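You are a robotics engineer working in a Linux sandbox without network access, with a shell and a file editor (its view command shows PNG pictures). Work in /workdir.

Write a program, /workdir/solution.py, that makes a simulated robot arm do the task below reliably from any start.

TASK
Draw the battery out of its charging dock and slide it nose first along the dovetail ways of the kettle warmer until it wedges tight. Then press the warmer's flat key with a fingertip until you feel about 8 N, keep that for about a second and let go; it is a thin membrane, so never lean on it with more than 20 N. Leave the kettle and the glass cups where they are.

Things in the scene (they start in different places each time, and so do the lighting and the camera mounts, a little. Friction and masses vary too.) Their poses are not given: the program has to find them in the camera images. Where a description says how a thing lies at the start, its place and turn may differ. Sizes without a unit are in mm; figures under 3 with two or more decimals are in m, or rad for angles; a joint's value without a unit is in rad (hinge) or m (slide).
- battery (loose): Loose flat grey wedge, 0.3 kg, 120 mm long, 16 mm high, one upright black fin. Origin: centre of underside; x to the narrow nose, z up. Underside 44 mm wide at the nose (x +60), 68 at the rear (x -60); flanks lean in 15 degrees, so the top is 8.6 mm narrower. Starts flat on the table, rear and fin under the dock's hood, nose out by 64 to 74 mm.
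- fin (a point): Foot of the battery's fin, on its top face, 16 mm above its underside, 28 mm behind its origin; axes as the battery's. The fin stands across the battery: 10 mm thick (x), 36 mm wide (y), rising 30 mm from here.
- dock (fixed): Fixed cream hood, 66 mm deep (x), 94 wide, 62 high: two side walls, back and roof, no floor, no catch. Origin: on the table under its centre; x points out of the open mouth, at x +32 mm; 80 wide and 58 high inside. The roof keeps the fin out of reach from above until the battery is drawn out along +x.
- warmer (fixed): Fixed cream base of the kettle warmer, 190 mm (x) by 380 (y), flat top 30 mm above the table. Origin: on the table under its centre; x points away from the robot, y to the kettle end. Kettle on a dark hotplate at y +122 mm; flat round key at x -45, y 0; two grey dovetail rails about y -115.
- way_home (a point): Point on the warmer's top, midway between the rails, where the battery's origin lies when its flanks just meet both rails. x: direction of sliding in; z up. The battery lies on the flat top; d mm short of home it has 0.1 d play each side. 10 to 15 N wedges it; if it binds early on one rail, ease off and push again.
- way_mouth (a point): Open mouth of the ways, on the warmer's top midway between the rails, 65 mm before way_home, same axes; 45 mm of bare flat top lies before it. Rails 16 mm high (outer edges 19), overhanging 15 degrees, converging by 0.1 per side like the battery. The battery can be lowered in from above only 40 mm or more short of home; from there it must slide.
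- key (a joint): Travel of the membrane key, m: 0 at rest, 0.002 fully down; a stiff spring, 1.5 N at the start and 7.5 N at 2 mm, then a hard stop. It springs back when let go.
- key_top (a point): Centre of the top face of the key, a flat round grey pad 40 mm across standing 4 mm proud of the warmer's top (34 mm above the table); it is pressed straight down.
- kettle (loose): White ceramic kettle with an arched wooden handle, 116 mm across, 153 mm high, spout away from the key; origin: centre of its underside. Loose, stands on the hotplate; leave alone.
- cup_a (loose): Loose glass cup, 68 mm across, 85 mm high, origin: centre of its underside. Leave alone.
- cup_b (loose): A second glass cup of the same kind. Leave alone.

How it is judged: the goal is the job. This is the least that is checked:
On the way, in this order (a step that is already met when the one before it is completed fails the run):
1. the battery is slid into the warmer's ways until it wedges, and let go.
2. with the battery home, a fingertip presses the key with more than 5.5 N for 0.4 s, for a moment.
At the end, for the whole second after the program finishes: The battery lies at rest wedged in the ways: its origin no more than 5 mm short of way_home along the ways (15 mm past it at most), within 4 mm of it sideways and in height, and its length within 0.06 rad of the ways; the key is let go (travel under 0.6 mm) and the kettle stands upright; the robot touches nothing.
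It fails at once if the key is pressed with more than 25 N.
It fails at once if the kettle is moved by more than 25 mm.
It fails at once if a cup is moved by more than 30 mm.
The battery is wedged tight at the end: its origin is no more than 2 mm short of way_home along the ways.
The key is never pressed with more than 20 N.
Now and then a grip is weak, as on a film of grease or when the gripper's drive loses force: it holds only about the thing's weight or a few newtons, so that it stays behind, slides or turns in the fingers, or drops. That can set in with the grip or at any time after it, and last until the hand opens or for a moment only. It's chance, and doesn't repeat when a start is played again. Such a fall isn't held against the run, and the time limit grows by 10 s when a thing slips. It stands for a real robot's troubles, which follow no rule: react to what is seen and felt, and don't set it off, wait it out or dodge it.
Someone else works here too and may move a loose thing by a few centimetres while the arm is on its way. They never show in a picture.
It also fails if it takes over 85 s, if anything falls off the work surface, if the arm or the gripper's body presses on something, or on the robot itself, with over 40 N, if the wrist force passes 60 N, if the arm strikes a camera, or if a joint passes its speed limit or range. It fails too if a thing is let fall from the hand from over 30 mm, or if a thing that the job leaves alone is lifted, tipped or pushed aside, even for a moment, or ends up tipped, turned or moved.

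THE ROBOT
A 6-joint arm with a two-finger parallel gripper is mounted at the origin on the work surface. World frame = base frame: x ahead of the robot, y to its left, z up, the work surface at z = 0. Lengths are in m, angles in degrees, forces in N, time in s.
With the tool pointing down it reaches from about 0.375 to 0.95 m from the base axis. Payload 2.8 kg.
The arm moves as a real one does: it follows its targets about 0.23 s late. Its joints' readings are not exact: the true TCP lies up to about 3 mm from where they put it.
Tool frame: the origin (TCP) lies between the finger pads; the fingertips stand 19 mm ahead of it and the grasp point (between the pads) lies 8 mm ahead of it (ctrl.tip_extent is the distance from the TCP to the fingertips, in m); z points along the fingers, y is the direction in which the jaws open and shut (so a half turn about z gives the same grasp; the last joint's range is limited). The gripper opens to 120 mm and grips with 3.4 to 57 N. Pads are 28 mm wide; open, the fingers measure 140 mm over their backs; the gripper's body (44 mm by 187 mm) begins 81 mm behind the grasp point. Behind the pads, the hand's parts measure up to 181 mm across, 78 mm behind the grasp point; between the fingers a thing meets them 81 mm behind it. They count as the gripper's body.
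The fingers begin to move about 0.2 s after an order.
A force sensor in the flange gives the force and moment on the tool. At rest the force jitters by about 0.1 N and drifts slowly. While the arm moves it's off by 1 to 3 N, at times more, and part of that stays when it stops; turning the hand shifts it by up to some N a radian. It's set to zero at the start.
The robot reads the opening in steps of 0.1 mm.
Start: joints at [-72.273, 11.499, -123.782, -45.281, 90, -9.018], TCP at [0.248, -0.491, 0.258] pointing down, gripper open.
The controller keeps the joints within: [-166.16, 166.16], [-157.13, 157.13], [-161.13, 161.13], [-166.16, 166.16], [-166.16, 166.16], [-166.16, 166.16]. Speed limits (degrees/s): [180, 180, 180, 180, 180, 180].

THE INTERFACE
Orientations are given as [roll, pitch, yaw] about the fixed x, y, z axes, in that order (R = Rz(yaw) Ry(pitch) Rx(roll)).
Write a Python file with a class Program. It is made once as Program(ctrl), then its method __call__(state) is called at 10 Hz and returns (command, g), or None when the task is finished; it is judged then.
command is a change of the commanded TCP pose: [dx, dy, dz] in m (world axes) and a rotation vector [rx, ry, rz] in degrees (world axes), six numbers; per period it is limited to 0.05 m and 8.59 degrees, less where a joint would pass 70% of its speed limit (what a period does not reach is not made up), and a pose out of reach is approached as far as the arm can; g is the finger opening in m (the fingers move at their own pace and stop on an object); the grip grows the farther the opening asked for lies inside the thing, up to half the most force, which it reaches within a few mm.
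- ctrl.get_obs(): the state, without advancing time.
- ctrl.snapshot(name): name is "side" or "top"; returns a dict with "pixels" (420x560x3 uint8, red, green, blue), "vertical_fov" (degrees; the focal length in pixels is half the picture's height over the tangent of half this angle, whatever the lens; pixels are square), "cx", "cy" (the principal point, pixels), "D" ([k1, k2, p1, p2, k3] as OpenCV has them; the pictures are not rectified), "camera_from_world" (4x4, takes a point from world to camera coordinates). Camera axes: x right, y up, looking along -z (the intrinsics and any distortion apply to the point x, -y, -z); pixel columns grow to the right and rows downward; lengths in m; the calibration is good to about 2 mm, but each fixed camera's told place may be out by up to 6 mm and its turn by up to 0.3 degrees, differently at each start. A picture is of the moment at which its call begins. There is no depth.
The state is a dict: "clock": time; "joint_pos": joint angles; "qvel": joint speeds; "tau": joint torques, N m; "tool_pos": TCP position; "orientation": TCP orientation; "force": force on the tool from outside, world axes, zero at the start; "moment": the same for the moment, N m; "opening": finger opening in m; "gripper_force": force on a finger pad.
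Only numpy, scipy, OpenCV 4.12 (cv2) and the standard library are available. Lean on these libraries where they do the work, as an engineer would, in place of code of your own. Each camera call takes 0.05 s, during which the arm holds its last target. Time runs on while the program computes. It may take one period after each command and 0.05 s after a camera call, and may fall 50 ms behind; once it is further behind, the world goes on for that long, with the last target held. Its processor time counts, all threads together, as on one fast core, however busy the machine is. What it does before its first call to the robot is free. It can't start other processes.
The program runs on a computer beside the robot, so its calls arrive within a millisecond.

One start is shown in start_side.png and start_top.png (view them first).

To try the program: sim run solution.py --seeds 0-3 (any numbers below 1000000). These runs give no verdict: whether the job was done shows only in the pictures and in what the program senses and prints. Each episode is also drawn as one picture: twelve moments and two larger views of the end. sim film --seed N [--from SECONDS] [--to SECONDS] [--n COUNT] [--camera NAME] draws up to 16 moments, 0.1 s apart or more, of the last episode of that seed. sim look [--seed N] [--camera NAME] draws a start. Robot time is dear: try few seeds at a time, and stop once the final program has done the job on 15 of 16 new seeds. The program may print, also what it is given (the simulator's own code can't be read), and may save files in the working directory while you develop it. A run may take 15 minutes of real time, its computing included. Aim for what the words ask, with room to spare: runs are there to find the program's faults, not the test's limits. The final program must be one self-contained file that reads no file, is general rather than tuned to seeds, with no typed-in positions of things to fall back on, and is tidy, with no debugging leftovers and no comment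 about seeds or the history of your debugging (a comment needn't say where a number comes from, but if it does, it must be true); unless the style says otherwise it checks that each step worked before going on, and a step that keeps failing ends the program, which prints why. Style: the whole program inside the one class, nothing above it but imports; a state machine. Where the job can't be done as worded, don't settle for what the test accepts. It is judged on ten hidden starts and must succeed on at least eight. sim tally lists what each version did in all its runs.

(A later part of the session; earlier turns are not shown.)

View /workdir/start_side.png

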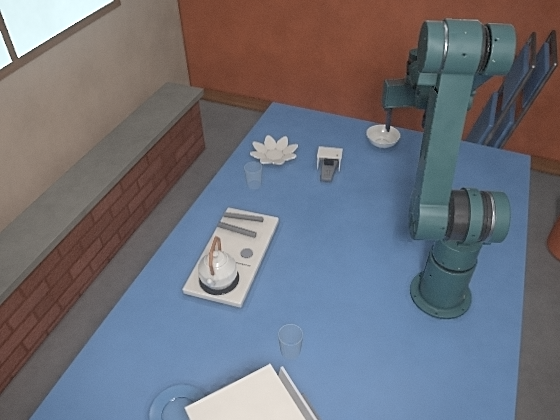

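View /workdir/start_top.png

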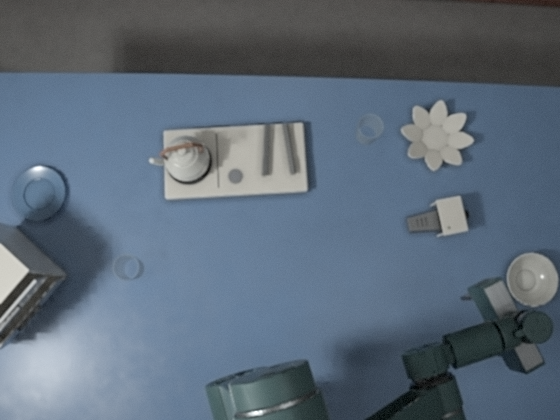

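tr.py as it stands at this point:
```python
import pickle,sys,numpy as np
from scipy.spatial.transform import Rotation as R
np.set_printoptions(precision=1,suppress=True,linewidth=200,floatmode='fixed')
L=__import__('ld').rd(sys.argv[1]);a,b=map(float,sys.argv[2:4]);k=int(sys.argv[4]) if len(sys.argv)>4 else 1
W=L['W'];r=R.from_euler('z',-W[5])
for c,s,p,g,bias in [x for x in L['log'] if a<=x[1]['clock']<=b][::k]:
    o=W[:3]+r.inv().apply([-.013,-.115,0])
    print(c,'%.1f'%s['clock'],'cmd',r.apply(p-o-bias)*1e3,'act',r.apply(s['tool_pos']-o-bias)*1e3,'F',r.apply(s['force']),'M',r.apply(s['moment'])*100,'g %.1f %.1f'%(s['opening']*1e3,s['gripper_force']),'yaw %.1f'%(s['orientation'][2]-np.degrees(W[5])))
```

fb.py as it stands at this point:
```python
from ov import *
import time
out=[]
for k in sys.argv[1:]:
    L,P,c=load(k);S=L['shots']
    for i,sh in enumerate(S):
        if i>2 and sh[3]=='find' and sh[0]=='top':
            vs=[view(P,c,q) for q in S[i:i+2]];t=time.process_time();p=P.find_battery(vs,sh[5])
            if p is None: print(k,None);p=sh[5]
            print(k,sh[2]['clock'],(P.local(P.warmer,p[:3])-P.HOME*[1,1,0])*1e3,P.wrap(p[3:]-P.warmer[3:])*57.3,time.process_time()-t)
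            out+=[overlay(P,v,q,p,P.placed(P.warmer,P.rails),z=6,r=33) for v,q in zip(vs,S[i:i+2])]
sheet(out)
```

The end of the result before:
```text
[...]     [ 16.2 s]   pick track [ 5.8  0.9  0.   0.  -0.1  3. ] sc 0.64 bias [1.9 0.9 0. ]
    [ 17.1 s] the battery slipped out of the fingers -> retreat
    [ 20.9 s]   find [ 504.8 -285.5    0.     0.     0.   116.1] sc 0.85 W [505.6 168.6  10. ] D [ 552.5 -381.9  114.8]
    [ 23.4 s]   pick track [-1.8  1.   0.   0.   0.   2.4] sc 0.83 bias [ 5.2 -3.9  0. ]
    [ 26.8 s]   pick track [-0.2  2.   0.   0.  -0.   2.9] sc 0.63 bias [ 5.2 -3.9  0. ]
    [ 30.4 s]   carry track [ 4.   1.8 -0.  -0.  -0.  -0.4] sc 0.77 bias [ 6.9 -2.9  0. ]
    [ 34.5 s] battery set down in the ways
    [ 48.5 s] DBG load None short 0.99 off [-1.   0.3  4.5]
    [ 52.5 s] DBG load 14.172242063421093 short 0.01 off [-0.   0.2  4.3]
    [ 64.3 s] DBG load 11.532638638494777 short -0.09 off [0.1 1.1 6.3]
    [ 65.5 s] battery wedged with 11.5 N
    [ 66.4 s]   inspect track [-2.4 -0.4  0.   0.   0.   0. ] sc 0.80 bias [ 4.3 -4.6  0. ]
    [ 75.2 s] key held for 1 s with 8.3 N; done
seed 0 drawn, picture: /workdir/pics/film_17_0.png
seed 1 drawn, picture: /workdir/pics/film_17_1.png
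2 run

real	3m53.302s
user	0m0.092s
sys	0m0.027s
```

```bash
cd /workdir; python3 tr.py 18208490 24 37 2; echo; python3 tr.py 18208700 35 65 3;  python3 tr.py 18208700 68.5 75 1 | cut -c1-140; python3 fb.py 18208490 0
```

View /workdir/pics/m.png

```text
push 24.0 cmd [-85.6   0.1  70.3] act [-84.0   0.4  70.9] F [ 4.5 -1.6  0.4] M [ -7.0 -16.0   0.1] g 15.2 0.0 yaw -90.0
push 24.2 cmd [-85.6   0.1  70.3] act [-84.1   0.4  70.8] F [ 5.1 -1.8  0.7] M [ -6.5 -15.7  -0.1] g 16.0 0.0 yaw -90.0
push 24.4 cmd [-85.6   0.1  70.3] act [-84.1   0.4  70.8] F [ 4.7 -2.0  0.9] M [ -7.6 -14.2  -0.4] g 16.0 0.0 yaw -90.0
push 24.6 cmd [-85.6   0.1  70.3] act [-84.6   0.3  70.3] F [ 4.8 -1.3  0.9] M [ -4.6 -15.2   0.6] g 16.0 0.0 yaw -90.0
push 24.8 cmd [-84.6   0.2  70.2] act [-84.9   0.3  70.0] F [ 4.1 -1.3  0.3] M [ -5.0 -13.0   0.5] g 16.0 0.0 yaw -90.0
push 25.0 cmd [-82.8   0.2  70.2] act [-85.2   0.2  69.8] F [ 4.6 -1.6  0.3] M [ -5.2 -14.0  -0.3] g 16.0 0.0 yaw -90.0
push 25.2 cmd [-80.2   0.1  70.1] act [-85.5   0.2  69.3] F [ 4.5 -1.9  0.0] M [ -5.3 -11.8  -0.6] g 16.0 0.0 yaw -90.0
push 25.4 cmd [-76.8   0.1  70.2] act [-82.2   0.8  70.2] F [ 0.6 -2.4  4.3] M [-23.9  78.1  -0.4] g 16.0 2.2 yaw -90.0
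push 25.6 cmd [-72.7  -0.0  70.3] act [-79.7   1.3  70.4] F [ 2.8 -2.4 -0.9] M [-11.0  14.2  -1.2] g 16.0 0.7 yaw -89.9
push 25.8 cmd [-67.8  -0.1  70.1] act [-75.2   2.2  71.6] F [ 2.4 -1.8 -1.0] M [-6.6 16.1 -0.9] g 16.0 0.7 yaw -89.8
push 26.0 cmd [-63.2  -0.1  70.3] act [-70.5   1.8  71.7] F [-2.0 -0.9  6.8] M [  6.1 116.6   0.2] g 16.1 3.0 yaw -89.9
push 26.2 cmd [-58.7  -0.1  70.7] act [-65.8   1.4  71.4] F [-1.8 -1.6  5.4] M [ -0.5 108.8  -0.4] g 16.1 2.7 yaw -89.9
push 26.4 cmd [-53.8  -0.1  71.0] act [-61.2   1.1  71.4] F [-1.1 -2.0  5.0] M [ -0.8 101.2  -0.6] g 16.0 2.6 yaw -89.9
push 26.6 cmd [-49.2  -0.1  71.4] act [-56.5   0.8  71.4] F [-1.1 -1.6  4.1] M [ 0.9 91.9 -0.9] g 16.1 2.4 yaw -89.9
push 26.8 cmd [-44.2  -0.1  71.5] act [-51.9   0.5  71.4] F [-0.5 -2.0  3.4] M [-0.4 77.4 -0.9] g 16.0 2.1 yaw -90.0
push 27.0 cmd [-39.2  -0.1  71.6] act [-47.0   0.2  71.4] F [ 1.2 -1.6  1.9] M [ 0.1 54.3 -0.6] g 16.0 1.6 yaw -90.0
push 27.2 cmd [-34.2  -0.1  71.5] act [-42.0   0.0  71.4] F [ 2.1 -1.3 -0.2] M [-1.6 26.2  0.0] g 16.0 0.9 yaw -90.0
push 27.4 cmd [-29.2  -0.0  71.3] act [-37.0  -0.0  71.4] F [ 2.8 -1.5 -0.8] M [-4.3 11.9  0.3] g 16.0 0.6 yaw -90.0
push 27.6 cmd [-24.2  -0.0  71.2] act [-32.0   0.1  71.4] F [ 1.9 -1.7 -0.0] M [-5.2 26.9 -0.7] g 16.0 0.9 yaw -90.0
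push 27.8 cmd [-19.4  -0.1  71.1] act [-27.0   0.2  71.4] F [ 0.8 -1.7  1.6] M [-7.7 54.1 -1.3] g 16.0 1.5 yaw -90.0
push 28.0 cmd [-15.4  -0.1  71.3] act [-22.0   0.3  71.4] F [ 0.2 -1.4  3.7] M [-4.0 78.7 -1.2] g 16.0 2.1 yaw -90.0
push 28.2 cmd [-12.2  -0.1  71.6] act [-17.6   0.2  71.4] F [-0.8 -1.6  3.9] M [-4.0 87.0 -1.4] g 16.0 2.3 yaw -90.0
push 28.4 cmd [-9.7 -0.1 71.7] act [-14.0   0.0  71.4] F [ 0.5 -1.5  2.8] M [-1.0 60.5 -0.1] g 16.0 1.7 yaw -90.0
push 28.6 cmd [-7.8 -0.1 71.6] act [-11.1  -0.2  71.4] F [ 2.8 -1.3 -1.0] M [-1.2 19.5 -0.2] g 16.0 0.8 yaw -90.0
push 28.8 cmd [-6.3 -0.1 71.4] act [-8.8 -0.2 71.5] F [ 2.3 -1.6 -1.3] M [-4.5 14.9 -0.8] g 16.0 0.6 yaw -90.0
push 29.0 cmd [-5.1 -0.1 71.2] act [-7.0 -0.1 71.5] F [ 1.8 -1.4  0.4] M [-10.6  33.7  -1.9] g 16.0 1.1 yaw -90.0
push 29.2 cmd [-4.3 -0.2 71.3] act [-5.6 -0.1 71.5] F [ 0.3 -2.7  1.9] M [-17.4  64.3  -3.7] g 16.0 1.8 yaw -90.0
push 29.4 cmd [-3.5 -0.2 71.5] act [-4.5 -0.1 71.5] F [-0.6 -2.2  3.5] M [-19.3  86.3  -5.0] g 16.0 2.3 yaw -90.0
push 29.6 cmd [-2.7 -0.2 71.6] act [-3.7 -0.0 71.5] F [-0.7 -1.5  2.8] M [-10.2  86.3  -5.6] g 16.0 2.3 yaw -90.0
push 29.8 cmd [-1.9 -0.2 71.7] act [-2.9 -0.0 71.5] F [ 0.5 -0.7  1.8] M [ 3.2 64.0 -5.1] g 16.0 1.8 yaw -90.0
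push 30.0 cmd [-1.1 -0.1 71.6] act [-2.1  0.0 71.6] F [ 1.5 -0.5  0.2] M [12.7 38.5 -3.9] g 16.0 1.2 yaw -90.0
push 30.2 cmd [-0.3 -0.0 71.6] act [-1.6  0.1 71.5] F [-0.8 -0.9  2.6] M [ 2.0 93.7 -7.4] g 16.0 2.6 yaw -90.0
push 30.4 cmd [ 0.1 -0.1 72.1] act [-1.5  0.1 71.5] F [-6.7 -2.0  8.9] M [-27.9 222.1 -13.0] g 16.1 5.6 yaw -90.0
push 30.6 cmd [ 0.1 -0.2 73.0] act [-1.5  0.1 71.5] F [-9.5 -2.8 11.9] M [-40.6 277.7 -15.2] g 16.1 6.9 yaw -90.0
push 30.8 cmd [-0.0 -0.3 74.1] act [-1.5  0.1 71.4] F [-9.8 -2.8 13.8] M [-43.3 287.6 -15.3] g 16.2 7.1 yaw -90.0
push 31.0 cmd [-0.1 -0.4 75.3] act [-1.5  0.1 71.4] F [-9.0 -2.6 14.7] M [-40.3 271.7 -15.1] g 16.1 6.7 yaw -90.0
push 31.2 cmd [ 0.5 -0.4 75.9] act [-1.6  0.1 70.9] F [ 0.8 -0.6  4.0] M [ 8.3 68.2 -6.3] g 16.1 2.0 yaw -90.0
push 31.4 cmd [ 1.3 -0.3 75.6] act [-1.6 -0.6 71.7] F [ 1.5 -1.0 -2.7] M [14.8 41.3 -5.2] g 16.0 1.5 yaw -90.0
push 31.6 cmd [ 2.1 -0.3 74.9] act [-1.5 -0.8 72.7] F [-1.7 -1.8 -5.8] M [-3.5 96.6 -7.5] g 16.1 2.8 yaw -90.0
push 31.8 cmd [ 2.5 -0.3 74.4] act [-1.5 -0.8 72.6] F [-5.6 -2.4 -2.8] M [-23.8 187.7 -11.8] g 16.1 5.1 yaw -90.0
push 32.0 cmd [ 2.5 -0.5 74.0] act [-1.4 -0.8 72.6] F [-8.9 -3.2 -1.0] M [-38.1 251.7 -14.1] g 16.1 6.6 yaw -90.0
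push 32.2 cmd [-4.4 -0.8 72.6] act [-1.4 -0.8 72.6] F [-10.0  -3.5  -0.4] M [-43.0 272.5 -15.4] g 16.2 7.1 yaw -90.0
push 32.4 cmd [-4.4 -0.8 72.6] act [-1.4 -0.8 72.6] F [-5.3 -2.7 -3.2] M [-23.2 180.3 -10.6] g 16.1 4.9 yaw -90.0
push 32.6 cmd [-4.4 -0.8 72.6] act [-1.5 -0.8 73.4] F [-0.2 -2.1 -4.6] M [-1.5 78.8 -6.3] g 16.0 2.4 yaw -90.0
push 32.8 cmd [-4.4 -0.8 72.6] act [-1.6 -0.9 74.3] F [ 1.8 -1.7 -1.8] M [ 1.3 38.4 -3.7] g 16.0 1.3 yaw -90.0
push 33.0 cmd [-4.0 -0.8 72.7] act [-1.7 -1.1 74.7] F [ 3.4 -1.3 -0.1] M [ 1.2  2.1 -1.5] g 16.0 0.3 yaw -90.0
push 33.2 cmd [-3.2 -0.8 72.8] act [-2.1 -1.2 74.6] F [ 4.5 -1.5  0.4] M [ -5.6 -13.1  -0.6] g 16.0 0.0 yaw -90.0
push 33.4 cmd [-2.4 -0.8 72.9] act [-2.1 -1.3 74.6] F [ 4.5 -1.5  0.7] M [ -4.9 -14.3   0.4] g 16.0 0.0 yaw -90.0
push 33.6 cmd [-1.6 -0.7 73.1] act [-2.0 -1.3 74.6] F [ 4.3 -1.2  0.3] M [ -4.5 -13.2   0.2] g 16.0 0.0 yaw -90.0
push 33.8 cmd [-0.8 -0.7 73.2] act [-3.6 -1.5 72.5] F [ 5.0 -1.6  0.8] M [ -5.0 -15.4  -0.1] g 16.0 0.0 yaw -90.0
push 34.0 cmd [ 0.0 -0.8 73.4] act [-1.6 -1.1 73.0] F [ 3.2 -2.2  1.2] M [-11.7   9.5  -1.5] g 16.0 0.5 yaw -90.0
push 34.2 cmd [ 0.7 -0.9 74.1] act [-1.5 -1.0 72.9] F [-3.8 -3.5  7.9] M [-46.6 162.8  -8.8] g 16.1 4.1 yaw -90.0
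push 34.4 cmd [ 1.1 -1.2 75.2] act [-1.5 -1.0 72.9] F [-7.5 -4.3 12.2] M [-65.6 242.5 -13.0] g 16.1 6.0 yaw -90.1
push 34.6 cmd [ 1.4 -1.4 76.4] act [-1.5 -0.9 72.7] F [-6.6 -3.6 10.7] M [-53.8 216.7 -12.4] g 16.1 5.5 yaw -90.0
push 34.8 cmd [ 1.9 -1.6 77.5] act [-1.5 -0.8 72.3] F [-3.2 -2.3  8.1] M [-28.2 147.7  -9.0] g 16.1 3.9 yaw -90.0
push 35.0 cmd [ 2.6 -1.7 78.4] act [-1.5 -0.8 72.2] F [-4.2 -2.5 10.2] M [-35.0 174.1 -10.3] g 16.1 4.5 yaw -90.0
push 35.2 cmd [ 3.4 -1.7 78.7] act [-1.5 -0.7 71.9] F [-0.3 -2.1  3.1] M [-17.6  84.6  -5.5] g 16.1 2.5 yaw -90.0
push 35.4 cmd [ 4.2 -1.8 78.5] act [-1.5 -0.7 72.6] F [-0.3 -2.9 -4.6] M [-13.3  79.2  -6.4] g 16.0 2.5 yaw -90.0
push 35.6 cmd [ 4.9 -2.0 78.0] act [-1.4 -0.6 73.4] F [-3.8 -3.1 -4.8] M [-21.1 150.3  -9.3] g 16.1 4.3 yaw -89.9
push 35.8 cmd [ 5.2 -2.2 77.6] act [-1.4 -0.6 73.3] F [-8.4 -3.7 -2.4] M [-39.9 233.4 -12.5] g 16.1 6.3 yaw -89.9
push 36.0 cmd [ 5.2 -2.5 77.5] act [-1.4 -0.6 73.3] F [-11.0  -4.6  -0.1] M [-52.1 286.9 -15.5] g 16.2 7.6 yaw -89.9
push 36.2 cmd [-2.0 -1.0 74.4] act [-1.4 -0.6 73.3] F [-11.2  -4.3  -0.1] M [-53.7 298.3 -15.1] g 16.2 7.9 yaw -89.9
push 36.4 cmd [-4.4 -0.6 73.3] act [-1.4 -0.6 73.3] F [-9.4 -4.0 -2.4] M [-44.7 254.3 -13.1] g 16.2 6.8 yaw -89.9
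push 36.6 cmd [-4.4 -0.6 73.3] act [-1.5 -0.6 74.5] F [-0.8 -1.7 -4.8] M [ 0.1 82.4 -7.0] g 16.1 2.4 yaw -89.9
push 36.8 cmd [-4.4 -0.6 90.8] act [-0.7 -0.8 76.3] F [ 4.7 -1.6  0.6] M [ -5.8 -12.8   0.5] g 29.7 0.0 yaw -90.0

push 35.0 cmd [-85.7   0.2  70.5] act [-84.8   0.0  70.5] F [-1.3 -1.0  1.1] M [-2.3  2.8 -2.0] g 16.0 0.0 yaw -90.0
push 35.3 cmd [-85.7   0.2  70.5] act [-85.4   0.3  69.9] F [-1.1 -0.3  1.1] M [-1.8  1.5 -2.2] g 16.0 0.0 yaw -90.0
push 35.6 cmd [-84.7   0.2  70.5] act [-85.5   0.3  69.9] F [-1.5 -0.7  1.2] M [-1.5  2.3 -2.1] g 16.0 0.0 yaw -90.0
push 35.9 cmd [-81.7   0.2  70.5] act [-85.5   0.8  70.0] F [-1.6 -0.2  1.1] M [-1.4  4.1 -1.6] g 16.0 0.0 yaw -89.9
push 36.2 cmd [-77.2   0.2  70.6] act [-82.6   0.4  70.1] F [-7.3  0.3  6.3] M [ 12.0 115.0  -1.6] g 16.0 2.7 yaw -90.0
push 36.5 cmd [-75.3   0.4  72.1] act [-80.4   0.9  70.0] F [-3.2 -0.8  0.3] M [-7.4 40.3 -4.3] g 16.1 1.0 yaw -90.0
push 36.8 cmd [-67.8   0.4  71.8] act [-75.3   0.6  71.6] F [-3.0 -0.5 -1.2] M [ 0.8 21.3 -2.4] g 16.0 0.5 yaw -90.0
push 37.1 cmd [-60.3   0.3  71.7] act [-68.4   0.4  71.7] F [-5.2 -0.2  2.9] M [ 4.2 74.4 -3.5] g 16.0 1.7 yaw -90.0
push 37.4 cmd [-53.1   0.4  72.2] act [-61.0   0.3  71.7] F [-5.1  0.3  3.9] M [-0.4 87.7 -3.1] g 16.0 2.0 yaw -90.0
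push 37.7 cmd [-45.6   0.4  72.0] act [-53.4   0.5  71.9] F [-2.9 -0.3 -0.2] M [-1.6 24.6 -2.8] g 16.0 0.6 yaw -90.0
push 38.0 cmd [-38.1   0.5  71.7] act [-45.8   0.6  72.1] F [-2.8 -0.4 -0.5] M [-1.1 25.1 -2.8] g 16.0 0.6 yaw -90.0
push 38.3 cmd [-30.6   0.4  71.4] act [-37.9   0.5  72.7] F [-2.7 -0.9 -0.2] M [ 0.2 30.5 -1.1] g 16.0 0.7 yaw -90.0
push 38.6 cmd [-25.2   0.5  71.7] act [-30.7   0.3  73.2] F [-12.8   1.3  13.0] M [ 29.5 250.6  -3.9] g 16.1 5.8 yaw -90.0
push 38.9 cmd [-20.5   0.6  72.5] act [-25.8   0.4  72.4] F [-14.5   0.5  13.8] M [ 13.9 273.1  -3.2] g 16.1 6.3 yaw -90.0
push 39.2 cmd [-16.4   0.7  73.0] act [-21.0   0.5  72.4] F [-12.8   0.6  12.3] M [ 11.2 235.6  -7.4] g 16.1 5.5 yaw -90.0
push 39.5 cmd [-13.8   0.8  73.7] act [-16.9   0.7  72.7] F [-4.4 -0.7  1.8] M [-7.0 49.9 -6.4] g 16.0 1.2 yaw -90.0
push 39.8 cmd [-11.6   0.8  74.8] act [-15.9   0.7  72.1] F [-8.0 -0.6  5.6] M [-30.0 134.5  -9.5] g 16.1 3.2 yaw -90.0
push 40.1 cmd [-8.1  0.5 74.7] act [-13.0   0.5  72.2] F [-6.2 -3.5  1.2] M [-57.6  83.3  -4.9] g 16.0 2.1 yaw -90.0
push 40.4 cmd [-5.6  0.1 74.5] act [-9.1  0.7 73.1] F [-4.9 -3.0 -0.0] M [-52.3  66.2  -5.3] g 16.0 1.6 yaw -90.0
push 40.7 cmd [-4.2  0.0 74.2] act [-5.2  1.3 74.7] F [-3.9 -0.2  1.6] M [ 3.2 51.7 -4.8] g 16.0 1.1 yaw -89.9
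push 41.0 cmd [-3.7  0.3 75.5] act [-5.1  1.3 74.6] F [-13.8   2.3  14.1] M [ 48.0 274.4 -14.1] g 16.1 6.3 yaw -90.0
push 41.3 cmd [-2.5  0.3 75.3] act [-3.2  1.1 75.0] F [-2.3 -0.9  0.1] M [-12.7  21.6  -3.0] g 16.0 0.5 yaw -90.0
push 41.6 cmd [-1.3  0.3 75.0] act [-2.3  0.8 75.2] F [-2.7 -0.2 -0.2] M [ 2.4 27.9 -2.3] g 16.0 0.6 yaw -90.0
push 41.9 cmd [-0.1  0.4 74.8] act [-0.9  0.6 75.6] F [-3.0 -0.1 -0.3] M [ 8.4 27.0 -4.3] g 16.0 0.6 yaw -90.0
push 42.2 cmd [ 1.1  0.4 74.5] act [ 0.7  0.4 76.1] F [-3.0 -0.0 -0.3] M [ 9.4 28.4 -4.7] g 16.0 0.6 yaw -90.0
push 42.5 cmd [ 2.2  0.5 74.5] act [ 1.8  0.3 76.1] F [-6.8  0.3  6.2] M [ 11.6 117.7  -9.6] g 16.0 2.7 yaw -90.0
push 42.8 cmd [ 2.9  0.7 75.5] act [ 1.9  0.2 75.5] F [-10.9   0.5   9.9] M [ 13.8 200.1 -14.5] g 16.1 4.6 yaw -90.0
push 43.1 cmd [ 3.3  0.9 76.8] act [ 1.9  0.2 75.1] F [-12.4   0.4  12.0] M [  3.6 224.5 -16.7] g 16.1 5.2 yaw -90.0
push 43.4 cmd [ 3.8  0.9 76.8] act [ 1.9  0.2 74.6] F [-10.5  -0.4  10.2] M [ -9.9 187.0 -12.8] g 16.1 4.5 yaw -90.0
push 43.7 cmd [ 4.3  0.9 76.8] act [ 1.9  0.2 74.6] F [-12.4  -0.3  12.7] M [ -7.5 235.1 -14.7] g 16.1 5.6 yaw -90.0
push 44.0 cmd [ 4.4  1.0 76.8] act [ 2.0  0.2 74.5] F [-14.0  -0.2  14.5] M [ -6.0 269.1 -15.3] g 16.1 6.4 yaw -90.0
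push 44.3 cmd [ 4.3  1.0 76.8] act [ 2.0  0.2 74.5] F [-14.7  -0.2  15.2] M [ -5.5 282.8 -15.8] g 16.1 6.7 yaw -90.0
push 44.6 cmd [ 4.3  1.0 76.8] act [ 2.0  0.3 74.5] F [-14.5  -0.1  15.1] M [ -7.7 283.8 -16.0] g 16.1 6.7 yaw -90.0
push 44.9 cmd [ 4.2  1.1 76.8] act [ 2.0  0.3 74.5] F [-14.6  -0.4  15.2] M [ -8.6 283.0 -15.2] g 16.1 6.7 yaw -90.0
push 45.2 cmd [ 4.2  1.1 76.8] act [ 2.0  0.3 74.5] F [-14.6  -0.3  15.2] M [ -9.6 282.5 -15.8] g 16.1 6.7 yaw -90.0
push 45.5 cmd [ 4.1  1.1 76.8] act [ 2.0  0.3 74.5] F [-14.6  -0.5  15.1] M [ -8.5 282.5 -15.6] g 16.1 6.7 yaw -90.0
push 45.8 cmd [ 4.0  1.1 76.8] act [ 2.0  0.3 74.5] F [-14.7  -0.4  15.0] M [ -9.0 282.8 -15.8] g 16.1 6.7 yaw -90.0
push 46.1 cmd [ 4.0  1.1 76.8] act [ 2.0  0.3 74.5] F [-14.4  -0.4  15.0] M [ -9.0 283.5 -15.2] g 16.1 6.7 yaw -90.0
push 46.4 cmd [ 3.9  1.1 76.8] act [ 2.0  0.3 74.5] F [-14.5  -0.3  15.1] M [ -9.1 282.9 -16.5] g 16.1 6.7 yaw -90.0
push 46.7 cmd [ 3.9  1.1 76.8] act [ 2.0  0.3 74.5] F [-14.8  -0.6  15.2] M [ -9.0 283.1 -15.2] g 16.1 6.7 yaw -90.0
push 47.0 cmd [ 3.8  1.1 76.8] act [ 2.0  0.3 74.5] F [-14.5  -0.4  15.2] M [ -9.3 282.7 -15.4] g 16.1 6.7 yaw -90.0
push 47.3 cmd [ 3.8  1.1 76.8] act [ 2.0  0.3 74.5] F [-14.8  -0.6  15.0] M [ -8.9 282.7 -16.0] g 16.1 6.7 yaw -90.0
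push 47.6 cmd [ 3.7  1.1 76.8] act [ 2.0  0.3 74.5] F [-14.6  -0.3  15.1] M [ -9.4 282.4 -16.1] g 16.1 6.7 yaw -90.0
push 47.9 cmd [ 3.6  1.1 76.8] act [ 2.0  0.3 74.5] F [-14.7  -0.5  15.1] M [ -8.6 283.1 -16.0] g 16.1 6.7 yaw -90.0
push 48.2 cmd [ 3.6  1.1 76.8] act [ 2.0  0.3 74.5] F [-14.6  -0.6  15.2] M [ -9.1 282.7 -15.6] g 16.1 6.7 yaw -90.0
push 48.5 cmd [ 1.3  0.7 75.7] act [ 2.0  0.3 74.5] F [-14.3  -0.3  15.2] M [ -9.0 283.1 -15.8] g 16.1 6.7 yaw -90.0
push 48.8 cmd [-1.0  0.3 74.5] act [ 2.0  0.3 74.5] F [-12.9  -1.0  12.1] M [-16.2 250.5 -14.1] g 16.1 6.0 yaw -90.0
push 49.1 cmd [-1.0  0.3 74.5] act [ 1.7  1.3 75.4] F [-1.1 -1.0  1.2] M [-1.3  0.7 -1.2] g 16.0 0.0 yaw -89.9
push 49.4 cmd [-0.6  0.3 74.5] act [-0.2  1.1 74.9] F [-0.7 -0.7  0.4] M [-0.4  0.8 -1.3] g 16.0 0.0 yaw -89.9
push 49.7 cmd [ 0.6  0.3 74.5] act [-0.4  0.5 74.9] F [-0.9 -0.9  0.8] M [-2.2  1.5 -0.8] g 16.0 0.0 yaw -90.0
push 50.0 cmd [ 1.8  0.3 74.5] act [-0.8  0.6 73.9] F [-1.0 -0.6  1.2] M [-1.6  1.7 -1.5] g 16.0 0.0 yaw -90.0
push 50.3 cmd [ 3.0  0.3 74.4] act [ 1.7 -0.0 74.7] F [-1.6 -0.4  0.8] M [-1.3  1.5 -2.3] g 16.0 0.0 yaw -90.0
push 50.6 cmd [ 4.2  0.4 74.8] act [ 2.4 -0.2 74.3] F [-6.1  0.5  6.5] M [ 14.9 102.9  -8.7] g 16.0 2.3 yaw -90.0
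push 50.9 cmd [ 4.9  0.7 75.9] act [ 2.6 -0.4 74.0] F [-9.4  1.0  9.3] M [ 21.3 175.4 -12.4] g 16.1 4.1 yaw -90.1
push 51.2 cmd [ 5.5  1.0 77.2] act [ 2.6 -0.5 73.6] F [-10.2   1.4  11.1] M [ 22.3 194.4 -11.7] g 16.1 4.6 yaw -90.1
push 51.5 cmd [ 6.2  1.2 78.4] act [ 2.6 -0.6 73.2] F [-10.4   0.9  11.9] M [ 17.7 194.2  -9.3] g 16.1 4.7 yaw -90.2
push 51.8 cmd [ 7.3  1.3 78.9] act [ 2.9 -0.6 72.8] F [-5.4  0.1  3.4] M [ 2.1 93.3 -4.4] g 16.0 2.3 yaw -90.2
push 52.1 cmd [ 8.2  1.1 78.0] act [ 2.9  0.2 74.4] F [-8.7 -3.4 -4.8] M [-46.7 144.1  -5.2] g 16.1 3.7 yaw -90.1
push 52.4 cmd [ 8.4  0.8 77.5] act [ 3.0  0.2 74.3] F [-14.3  -2.3  -0.4] M [-30.6 259.6  -9.4] g 16.1 6.6 yaw -90.1
push 52.7 cmd [-0.0  0.2 74.3] act [ 3.0  0.2 74.3] F [-15.5  -2.0   0.3] M [-26.2 283.9  -9.5] g 16.2 7.1 yaw -90.1
push 53.0 cmd [-0.0  0.2 74.3] act [ 2.9  0.8 75.8] F [-7.1 -1.8 -4.6] M [-27.1 109.0  -7.2] g 16.1 2.8 yaw -90.1
push 53.3 cmd [-0.0  0.2 74.3] act [ 2.8  1.0 76.3] F [-6.4 -1.6 -0.2] M [-25.2 108.0  -7.4] g 16.0 2.6 yaw -90.0
push 53.6 cmd [ 0.8  0.2 74.3] act [ 2.8  1.0 76.3] F [-6.3 -1.6 -0.5] M [-24.9 105.5  -8.2] g 16.0 2.5 yaw -90.0
push 53.9 cmd [ 2.0  0.2 74.4] act [ 2.8  1.0 76.3] F [-7.3 -1.4  1.6] M [-23.0 125.9  -9.3] g 16.1 3.0 yaw -90.0
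push 54.2 cmd [ 3.2  0.2 74.7] act [ 2.8  1.0 76.3] F [-7.4 -1.3  1.9] M [-22.4 128.2  -8.6] g 16.1 3.0 yaw -90.0
push 54.5 cmd [ 4.4  0.2 75.1] act [ 2.8  1.0 76.3] F [-7.5 -1.1  2.2] M [-22.2 128.3  -8.8] g 16.1 3.0 yaw -90.0
push 54.8 cmd [ 5.3  0.4 76.0] act [ 2.9  1.0 76.2] F [-15.2   0.4  10.1] M [ 13.2 300.7 -17.6] g 16.1 7.0 yaw -90.0
push 55.1 cmd [ 5.4  0.9 78.3] act [ 3.0  1.0 76.2] F [-20.6   2.0  19.2] M [ 35.0 414.2 -24.1] g 16.2 9.7 yaw -90.0
push 55.4 cmd [ 5.9  1.3 80.2] act [ 2.9  0.9 75.9] F [-11.0  -0.6   6.3] M [-10.6 207.1 -12.5] g 16.1 4.9 yaw -90.0
push 55.7 cmd [ 7.1  1.3 79.6] act [ 2.9  1.1 76.4] F [-6.7 -1.5 -5.0] M [-20.2 114.0  -6.4] g 16.1 2.9 yaw -90.0
push 56.0 cmd [ 8.3  1.4 79.4] act [ 3.0  1.1 76.4] F [-12.9   0.0   0.8] M [  4.3 240.3 -11.6] g 16.1 5.9 yaw -90.1
push 56.3 cmd [ 8.6  1.8 79.9] act [ 3.1  1.1 76.3] F [-19.1   0.4   6.5] M [  5.7 366.3 -13.8] g 16.2 9.0 yaw -90.1
push 56.6 cmd [ 8.4  2.0 80.6] act [ 3.1  1.1 76.3] F [-20.6  -0.9   9.6] M [ -8.9 403.9 -13.6] g 16.2 9.8 yaw -90.1
push 56.9 cmd [ 8.8  2.0 80.6] act [ 3.1  1.1 76.3] F [-16.2  -1.9   2.4] M [-33.3 305.6  -9.4] g 16.2 7.6 yaw -90.1
push 57.2 cmd [ 9.1  1.9 80.6] act [ 3.1  1.1 76.3] F [-17.8  -1.7   3.9] M [-30.3 339.4 -10.7] g 16.2 8.4 yaw -90.1
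push 57.5 cmd [ 9.2  1.9 80.6] act [ 3.1  1.1 76.3] F [-19.7  -1.4   6.2] M [-26.6 380.1 -11.8] g 16.2 9.3 yaw -90.1
push 57.8 cmd [ 9.1  2.0 80.6] act [ 3.1  1.1 76.3] F [-20.0  -1.3   6.6] M [-25.5 387.8 -11.7] g 16.2 9.5 yaw -90.1
push 58.1 cmd [ 9.0  2.0 80.6] act [ 3.1  1.1 76.3] F [-20.0  -1.6   6.6] M [-27.7 386.7 -11.4] g 16.2 9.5 yaw -90.1
push 58.4 cmd [ 8.9  2.0 80.6] act [ 3.1  1.1 76.3] F [-20.1  -1.4   6.4] M [-27.6 386.5 -11.4] g 16.2 9.5 yaw -90.1
push 58.7 cmd [ 8.8  2.1 80.6] act [ 3.1  1.1 76.3] F [-19.9  -1.6   6.5] M [-27.4 386.5 -11.5] g 16.2 9.5 yaw -90.1
push 59.0 cmd [ 8.7  2.1 80.6] act [ 3.1  1.1 76.3] F [-20.0  -1.4   6.3] M [-28.0 386.3 -11.1] g 16.2 9.5 yaw -90.1
push 59.3 cmd [ 8.7  2.1 80.6] act [ 3.1  1.1 76.3] F [-20.0  -1.4   6.3] M [-27.9 386.6 -12.1] g 16.2 9.5 yaw -90.1
push 59.6 cmd [ 8.6  2.1 80.6] act [ 3.1  1.1 76.3] F [-19.8  -1.4   6.4] M [-27.8 386.4 -11.6] g 16.2 9.5 yaw -90.1
push 59.9 cmd [ 8.5  2.2 80.6] act [ 3.1  1.1 76.3] F [-19.9  -1.4   6.3] M [-27.3 386.5 -10.8] g 16.2 9.5 yaw -90.1
push 60.2 cmd [ 8.4  2.2 80.6] act [ 3.1  1.1 76.3] F [-19.8  -1.5   6.3] M [-28.1 386.2 -11.8] g 16.2 9.5 yaw -90.1
push 60.5 cmd [ 8.4  2.2 80.6] act [ 3.1  1.1 76.3] F [-19.9  -1.6   6.3] M [-27.9 386.1 -11.0] g 16.2 9.5 yaw -90.1
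push 60.8 cmd [ 8.3  2.2 80.6] act [ 3.1  1.1 76.3] F [-20.0  -1.5   6.4] M [-27.4 386.2 -11.4] g 16.2 9.5 yaw -90.1
push 61.1 cmd [ 8.2  2.2 80.6] act [ 3.1  1.1 76.3] F [-20.2  -1.4   6.2] M [-27.9 386.6 -11.3] g 16.2 9.5 yaw -90.1
push 61.4 cmd [ 8.1  2.3 80.6] act [ 3.1  1.1 76.3] F [-20.2  -1.6   6.2] M [-28.3 385.7 -11.2] g 16.2 9.5 yaw -90.1
push 61.7 cmd [ 8.0  2.3 80.6] act [ 3.1  1.1 76.3] F [-20.2  -1.5   6.4] M [-27.3 386.2 -11.4] g 16.2 9.5 yaw -90.1
push 62.0 cmd [ 7.9  2.3 80.6] act [ 3.1  1.1 76.3] F [-20.0  -1.4   6.3] M [-28.8 385.9 -11.4] g 16.2 9.5 yaw -90.1
push 62.3 cmd [ 7.8  2.3 80.6] act [ 3.1  1.1 76.3] F [-20.0  -1.6   6.4] M [-28.6 386.3 -11.3] g 16.2 9.5 yaw -90.1
push 62.6 cmd [ 7.7  2.3 80.6] act [ 3.1  1.1 76.3] F [-20.1  -1.3   6.5] M [-28.4 386.4 -12.0] g 16.2 9.5 yaw -90.1
push 62.9 cmd [ 7.6  2.3 80.6] act [ 3.1  1.1 76.3] F [-20.0  -1.6   6.5] M [-28.7 387.1 -11.1] g 16.2 9.5 yaw -90.1
push 63.2 cmd [ 7.5  2.3 80.6] act [ 3.1  1.1 76.3] F [-19.9  -1.6   6.5] M [-28.8 387.1 -11.3] g 16.2 9.5 yaw -90.1
push 63.5 cmd [ 7.7  2.2 80.6] act [ 3.1  1.1 76.3] F [-18.1  -2.1   1.9] M [-37.0 340.2  -9.7] g 16.2 8.4 yaw -90.1
push 63.8 cmd [ 7.9  2.2 80.6] act [ 3.1  1.1 76.3] F [-17.8  -2.2   2.0] M [-37.0 341.0 -10.1] g 16.2 8.5 yaw -90.1
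push 64.1 cmd [ 8.2  2.1 80.6] act [ 3.1  1.1 76.3] F [-18.0  -2.2   1.8] M [-36.9 340.4 -10.6] g 16.2 8.5 yaw -90.1
push 64.4 cmd [ 2.1  1.4 77.4] act [ 3.1  1.1 76.3] F [-18.0  -2.4   1.9] M [-36.5 340.4  -9.6] g 16.2 8.5 yaw -90.1
push 64.7 cmd [ 0.1  1.1 76.3] act [ 3.0  1.8 77.3] F [-8.6 -2.5 -6.1] M [-44.5 147.7  -6.6] g 16.1 3.8 yaw -90.1
push 65.0 cmd [ 0.1  1.1 93.8] act [ 4.3  2.9 79.4] F [-0.9  0.0  0.1] M [-0.0  4.0 -1.0] g 29.7 0.0 yaw -89.9
press 68.5 cmd [  1.0 115.0  61.8] act [ -0.5 115.2  72.3] F [-1.6 -0.3  1.6] M [-3.1  4.7 -2.5] g 60.0 0.0 yaw -90.0
press 68.7 cmd [  1.0 115.0  61.8] act [  0.2 115.2  67.5] F [-1.9  0.3  1.2] M [-1.9  5.7 -2.5] g 60.0 0.0 yaw -90.0
press 68.8 cmd [  1.0 115.0  61.8] act [  0.6 115.2  64.4] F [-1.5 -0.6  1.2] M [-1.5  5.8 -2.3] g 60.0 0.0 yaw -90.0
press 68.8 cmd [  1.0 115.0  61.8] act [  0.9 115.2  62.9] F [-2.1 -0.9  1.4] M [-1.8  5.9 -3.3] g 60.0 0.0 yaw -90.0
press 69.0 cmd [  1.0 115.0  61.8] act [  1.1 115.2  62.3] F [-1.9 -0.6  1.3] M [-2.4  6.1 -2.5] g 60.0 0.0 yaw -90.0
press 69.0 cmd [  1.0 115.0  61.8] act [  1.2 115.2  62.1] F [-1.8 -0.8  1.4] M [-2.8  6.8 -2.8] g 60.0 0.0 yaw -90.0
press 69.2 cmd [  1.0 115.0  61.8] act [  1.2 115.2  61.9] F [-1.7 -0.9  1.7] M [-3.8  6.5 -2.5] g 60.0 0.0 yaw -90.0
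press 69.2 cmd [  1.0 115.0  61.8] act [  1.2 115.2  61.8] F [-1.9 -0.8  1.9] M [-3.7  7.0 -2.4] g 60.0 0.0 yaw -90.0
press 69.3 cmd [  1.0 115.0  61.8] act [  1.2 115.2  61.8] F [-1.9 -0.9  1.9] M [-3.3  6.6 -2.8] g 60.0 0.0 yaw -90.0
press 69.5 cmd [  1.0 115.0  61.4] act [  1.2 115.2  61.7] F [-1.9 -1.1  1.9] M [-3.4  6.4 -2.7] g 60.0 0.0 yaw -90.0
press 69.5 cmd [  1.0 115.0  61.0] act [  1.2 115.2  61.7] F [-1.9 -0.8  1.8] M [-2.8  6.5 -2.7] g 60.0 0.0 yaw -90.0
press 69.7 cmd [  1.0 115.0  60.6] act [  1.2 115.2  61.6] F [-1.8 -0.9  2.0] M [-3.5  6.8 -2.8] g 60.0 0.0 yaw -90.0
press 69.8 cmd [  1.0 115.0  60.2] act [  1.2 115.2  61.3] F [-1.8 -1.0  1.6] M [-2.4  6.5 -2.8] g 60.0 0.0 yaw -90.0
press 69.8 cmd [  1.0 115.0  59.8] act [  1.2 115.2  60.9] F [-1.7 -0.6  1.2] M [-3.0  6.4 -2.8] g 60.0 0.0 yaw -90.0
press 70.0 cmd [  1.0 115.0  59.4] act [  1.2 115.2  60.5] F [-1.5 -0.7  1.6] M [-2.7  6.2 -2.2] g 60.0 0.0 yaw -90.0
press 70.0 cmd [  1.0 115.0  59.0] act [  1.2 115.2  60.1] F [-1.5 -0.5  1.4] M [-2.2  6.4 -2.7] g 60.0 0.0 yaw -90.0
press 70.2 cmd [  1.0 115.0  58.6] act [  1.2 115.2  59.7] F [-1.4 -0.8  1.3] M [-2.4  6.2 -2.3] g 60.0 0.0 yaw -90.0
press 70.2 cmd [  1.0 115.0  58.2] act [  1.2 115.2  59.3] F [-1.5 -0.6  1.4] M [-2.6  7.0 -1.9] g 60.0 0.0 yaw -90.0
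press 70.3 cmd [  1.0 115.0  57.8] act [  1.2 115.2  58.9] F [-1.8 -0.8  1.2] M [-2.0  6.5 -2.6] g 60.0 0.0 yaw -90.0
press 70.5 cmd [  1.0 115.0  57.4] act [  1.2 115.2  58.5] F [-1.4 -0.4  1.3] M [-1.6  6.1 -2.1] g 60.0 0.0 yaw -90.0
press 70.5 cmd [  1.0 115.0  57.0] act [  1.2 115.2  58.1] F [-1.2 -0.7  1.3] M [-1.4  5.4 -2.5] g 60.0 0.0 yaw -90.0
press 70.7 cmd [  1.0 115.0  56.6] act [  1.2 115.2  57.7] F [-1.3 -0.5  1.1] M [-1.6  6.2 -2.0] g 60.0 0.0 yaw -90.0
press 70.8 cmd [  1.0 115.0  56.2] act [  1.2 115.2  57.3] F [-1.3 -0.8  0.9] M [-2.0  5.5 -2.0] g 60.0 0.0 yaw -90.0
press 70.8 cmd [  1.0 115.0  55.8] act [  1.2 115.2  56.9] F [-1.2 -0.5  1.0] M [-1.7  5.9 -2.3] g 60.0 0.0 yaw -90.0
press 71.0 cmd [  1.0 115.0  55.4] act [  1.2 115.2  56.5] F [-1.1 -0.7  1.1] M [-1.6  6.5 -1.4] g 60.0 0.0 yaw -90.0
press 71.0 cmd [  1.0 115.0  55.0] act [  1.2 115.2  56.1] F [-1.3 -0.5  1.3] M [-1.8  5.4 -2.0] g 60.0 0.0 yaw -90.0
press 71.2 cmd [  1.0 115.0  54.6] act [  1.2 115.2  55.7] F [-1.4 -0.9  1.1] M [-1.8  6.4 -2.2] g 60.0 0.0 yaw -90.0
press 71.2 cmd [  1.0 115.0  54.2] act [  1.2 115.2  55.3] F [-1.5 -0.6  0.7] M [-2.2  5.5 -1.9] g 60.0 0.0 yaw -90.0
press 71.3 cmd [  1.0 115.0  53.8] act [  1.2 115.2  54.9] F [-1.5 -0.7  1.0] M [-1.1  5.1 -2.6] g 60.0 0.0 yaw -90.0
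press 71.5 cmd [  1.0 115.0  53.4] act [  1.2 115.2  54.5] F [-1.3 -0.5  1.0] M [-1.0  5.7 -1.5] g 60.0 0.0 yaw -90.0
press 71.5 cmd [  1.0 115.0  53.0] act [  1.2 115.2  54.3] F [-2.1 -0.5  2.7] M [-1.7 29.4 -1.5] g 60.0 0.9 yaw -90.0
press 71.7 cmd [  1.0 115.0  52.8] act [  1.2 115.2  53.9] F [-2.1 -0.8  3.7] M [-1.5 42.4 -0.2] g 60.0 1.4 yaw -90.0
press 71.8 cmd [  1.0 115.0  52.6] act [  1.2 115.2  53.5] F [-2.6 -0.7  5.0] M [-1.1 55.8 -0.3] g 60.0 1.9 yaw -90.0
press 71.8 cmd [  1.0 115.0  52.5] act [  1.2 115.2  53.2] F [-3.0 -0.7  6.0] M [-1.0 67.3 -0.8] g 60.0 2.3 yaw -90.0
press 72.0 cmd [  1.0 115.0  52.4] act [  1.2 115.2  53.0] F [-3.5 -0.4  6.6] M [-0.5 76.5 -0.3] g 60.0 2.7 yaw -90.0
press 72.0 cmd [  1.0 115.0  52.3] act [  1.2 115.2  52.9] F [-3.8 -0.5  6.9] M [-0.9 82.0 -0.4] g 60.0 2.9 yaw -90.0
press 72.2 cmd [  1.0 115.0  52.2] act [  1.2 115.2  52.7] F [-4.0 -0.7  7.3] M [-0.5 87.4 -0.8] g 60.0 3.0 yaw -90.0
press 72.2 cmd [  1.0 115.0  52.2] act [  1.2 115.2  52.7] F [-4.3 -0.4  7.8] M [-1.0 91.0 -1.1] g 60.0 3.2 yaw -90.0
press 72.3 cmd [  1.0 115.0  52.1] act [  1.2 115.2  52.6] F [-4.4 -0.5  8.0] M [-0.8 94.3 -0.8] g 60.0 3.3 yaw -90.0
press 72.5 cmd [  1.0 115.0  52.1] act [  1.2 115.2  52.5] F [-4.6 -0.5  8.2] M [-1.0 96.9 -1.1] g 60.0 3.4 yaw -90.0
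press 72.5 cmd [  1.0 115.0  52.0] act [  1.2 115.2  52.5] F [-4.6 -0.5  8.6] M [-1.2 99.3 -0.9] g 60.0 3.5 yaw -90.0
press 72.7 cmd [  1.0 115.0  52.0] act [  1.2 115.2  52.4] F [-4.6 -0.7  8.6] M [ -1.5 101.1  -0.9] g 60.0 3.5 yaw -90.0
press 72.8 cmd [  1.0 115.0  52.0] act [  1.2 115.2  52.4] F [-4.8 -0.6  9.1] M [ -1.4 107.9  -1.2] g 60.0 3.7 yaw -90.0
press 72.8 cmd [  1.0 115.0  52.0] act [  1.2 115.2  52.4] F [-5.0 -0.7  9.6] M [ -1.7 114.4  -0.8] g 60.0 4.0 yaw -90.0
press 73.0 cmd [  1.0 115.0  52.0] act [  1.2 115.2  52.4] F [-5.6 -0.6  9.8] M [ -1.6 120.4  -0.2] g 60.0 4.2 yaw -90.0
press 73.0 cmd [  1.0 115.0  52.0] act [  1.2 115.2  52.4] F [-5.4 -0.7 10.4] M [ -1.0 123.5  -0.8] g 60.0 4.3 yaw -90.0
press 73.2 cmd [  1.0 115.0  52.0] act [  1.2 115.2  52.4] F [-5.5 -0.5 10.5] M [ -1.9 125.4  -1.0] g 60.0 4.3 yaw -90.0
press 73.2 cmd [  1.0 115.0  52.0] act [  1.2 115.2  52.4] F [-5.7 -0.7 10.5] M [ -1.5 125.5  -0.4] g 60.0 4.4 yaw -90.0
press 73.3 cmd [  1.0 115.0  52.0] act [  1.2 115.2  52.4] F [-5.5 -0.6 10.5] M [ -1.5 125.2  -0.7] g 60.0 4.4 yaw -90.0
press 73.5 cmd [  1.0 115.0  52.0] act [  1.2 115.2  52.4] F [-5.6 -0.6 10.4] M [ -1.3 125.7  -0.9] g 60.0 4.4 yaw -90.0
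press 73.5 cmd [  1.0 115.0  52.1] act [  1.2 115.2  52.4] F [-5.4 -0.7 10.3] M [ -1.7 124.8  -1.0] g 60.0 4.4 yaw -90.0
press 73.7 cmd [  1.0 115.0  52.1] act [  1.2 115.2  52.4] F [-5.5 -0.6 10.5] M [ -1.8 125.5  -1.1] g 60.0 4.4 yaw -90.0
press 73.8 cmd [  1.0 115.0  53.7] act [  1.2 115.2  52.4] F [-5.6 -0.6 10.4] M [ -0.6 125.1  -0.9] g 60.0 4.4 yaw -90.0
press 73.8 cmd [  1.0 115.0  58.2] act [  1.2 115.2  52.4] F [-5.5 -0.7 10.4] M [ -1.4 125.5  -1.0] g 60.0 4.4 yaw -90.0
press 74.0 cmd [  1.0 115.0  65.2] act [  1.2 115.2  52.4] F [-5.7 -0.7 10.3] M [ -2.2 125.2  -1.0] g 60.0 4.4 yaw -90.0
press 74.0 cmd [  1.0 115.0  73.8] act [  1.2 115.2  52.7] F [-5.9 -0.6  7.1] M [ -2.2 114.7  -0.5] g 60.0 3.1 yaw -90.0
press 74.2 cmd [  1.0 115.0  83.0] act [  2.4 115.2  56.5] F [-0.7 -0.1  0.6] M [-1.1  2.1 -1.3] g 60.0 0.0 yaw -90.0
press 74.2 cmd [  1.0 115.0  91.6] act [  4.1 115.3  64.2] F [-0.9 -0.5  0.5] M [ 0.8  1.2 -2.7] g 60.0 0.0 yaw -90.0
press 74.3 cmd [  1.0 115.0  98.6] act [  3.5 115.3  72.9] F [-2.2  1.0 -0.9] M [ 1.8  7.3 -2.9] g 60.0 0.0 yaw -90.0
press 74.5 cmd [  1.0 115.0 103.2] act [  2.8 115.2  81.7] F [-1.8 -0.2  0.6] M [-0.4  5.9 -2.4] g 60.0 0.0 yaw -90.0
press 74.5 cmd [  1.0 115.0 104.8] act [  2.4 115.2  89.9] F [-2.1 -1.6 -0.1] M [-1.2  5.8 -2.5] g 60.0 0.0 yaw -90.0
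press 74.7 cmd [  1.0 115.0 104.8] act [  2.1 115.2  96.5] F [-1.5 -0.6 -0.2] M [-1.2  5.7 -1.7] g 60.0 0.0 yaw -90.0
press 74.8 cmd [  1.0 115.0 104.8] act [  1.8 115.3 100.9] F [-1.3 -0.2  0.5] M [-1.5  6.5 -2.1] g 60.0 0.0 yaw -90.0
press 74.8 cmd [  1.0 115.0 104.8] act [  1.5 115.3 103.0] F [-1.2 -0.3  0.4] M [-0.7  5.6 -0.9] g 60.0 0.0 yaw -90.0
press 75.0 cmd [  1.0 115.0 104.8] act [  1.2 115.3 103.8] F [-1.5 -0.3  0.7] M [-0.8  6.1 -2.3] g 60.0 0.0 yaw -90.0
18208490 42.175 [  2.8 -19.   20.5] [-24.4  -2.3   2.3] 1.271510063
18208490 51.7333 [  4.2 -20.5  19.3] [-26.5  -2.    3.1] 1.193731497
18208490 61.25 [  4.3 -20.3  19. ] [-26.4  -2.    2.7] 1.0680978870000004
18208490 70.8167 [  4.1 -23.2  18.8] [-28.6  -2.3   4.2] 1.0809328789999997
0 48.8583 [-62.    1.4  23.6] [0.  0.  0.9] 0.8846046210000003
0 71.3583 [-30.8   1.9  30. ] [ 0.   0.  -0.9] 0.9993201569999997
```

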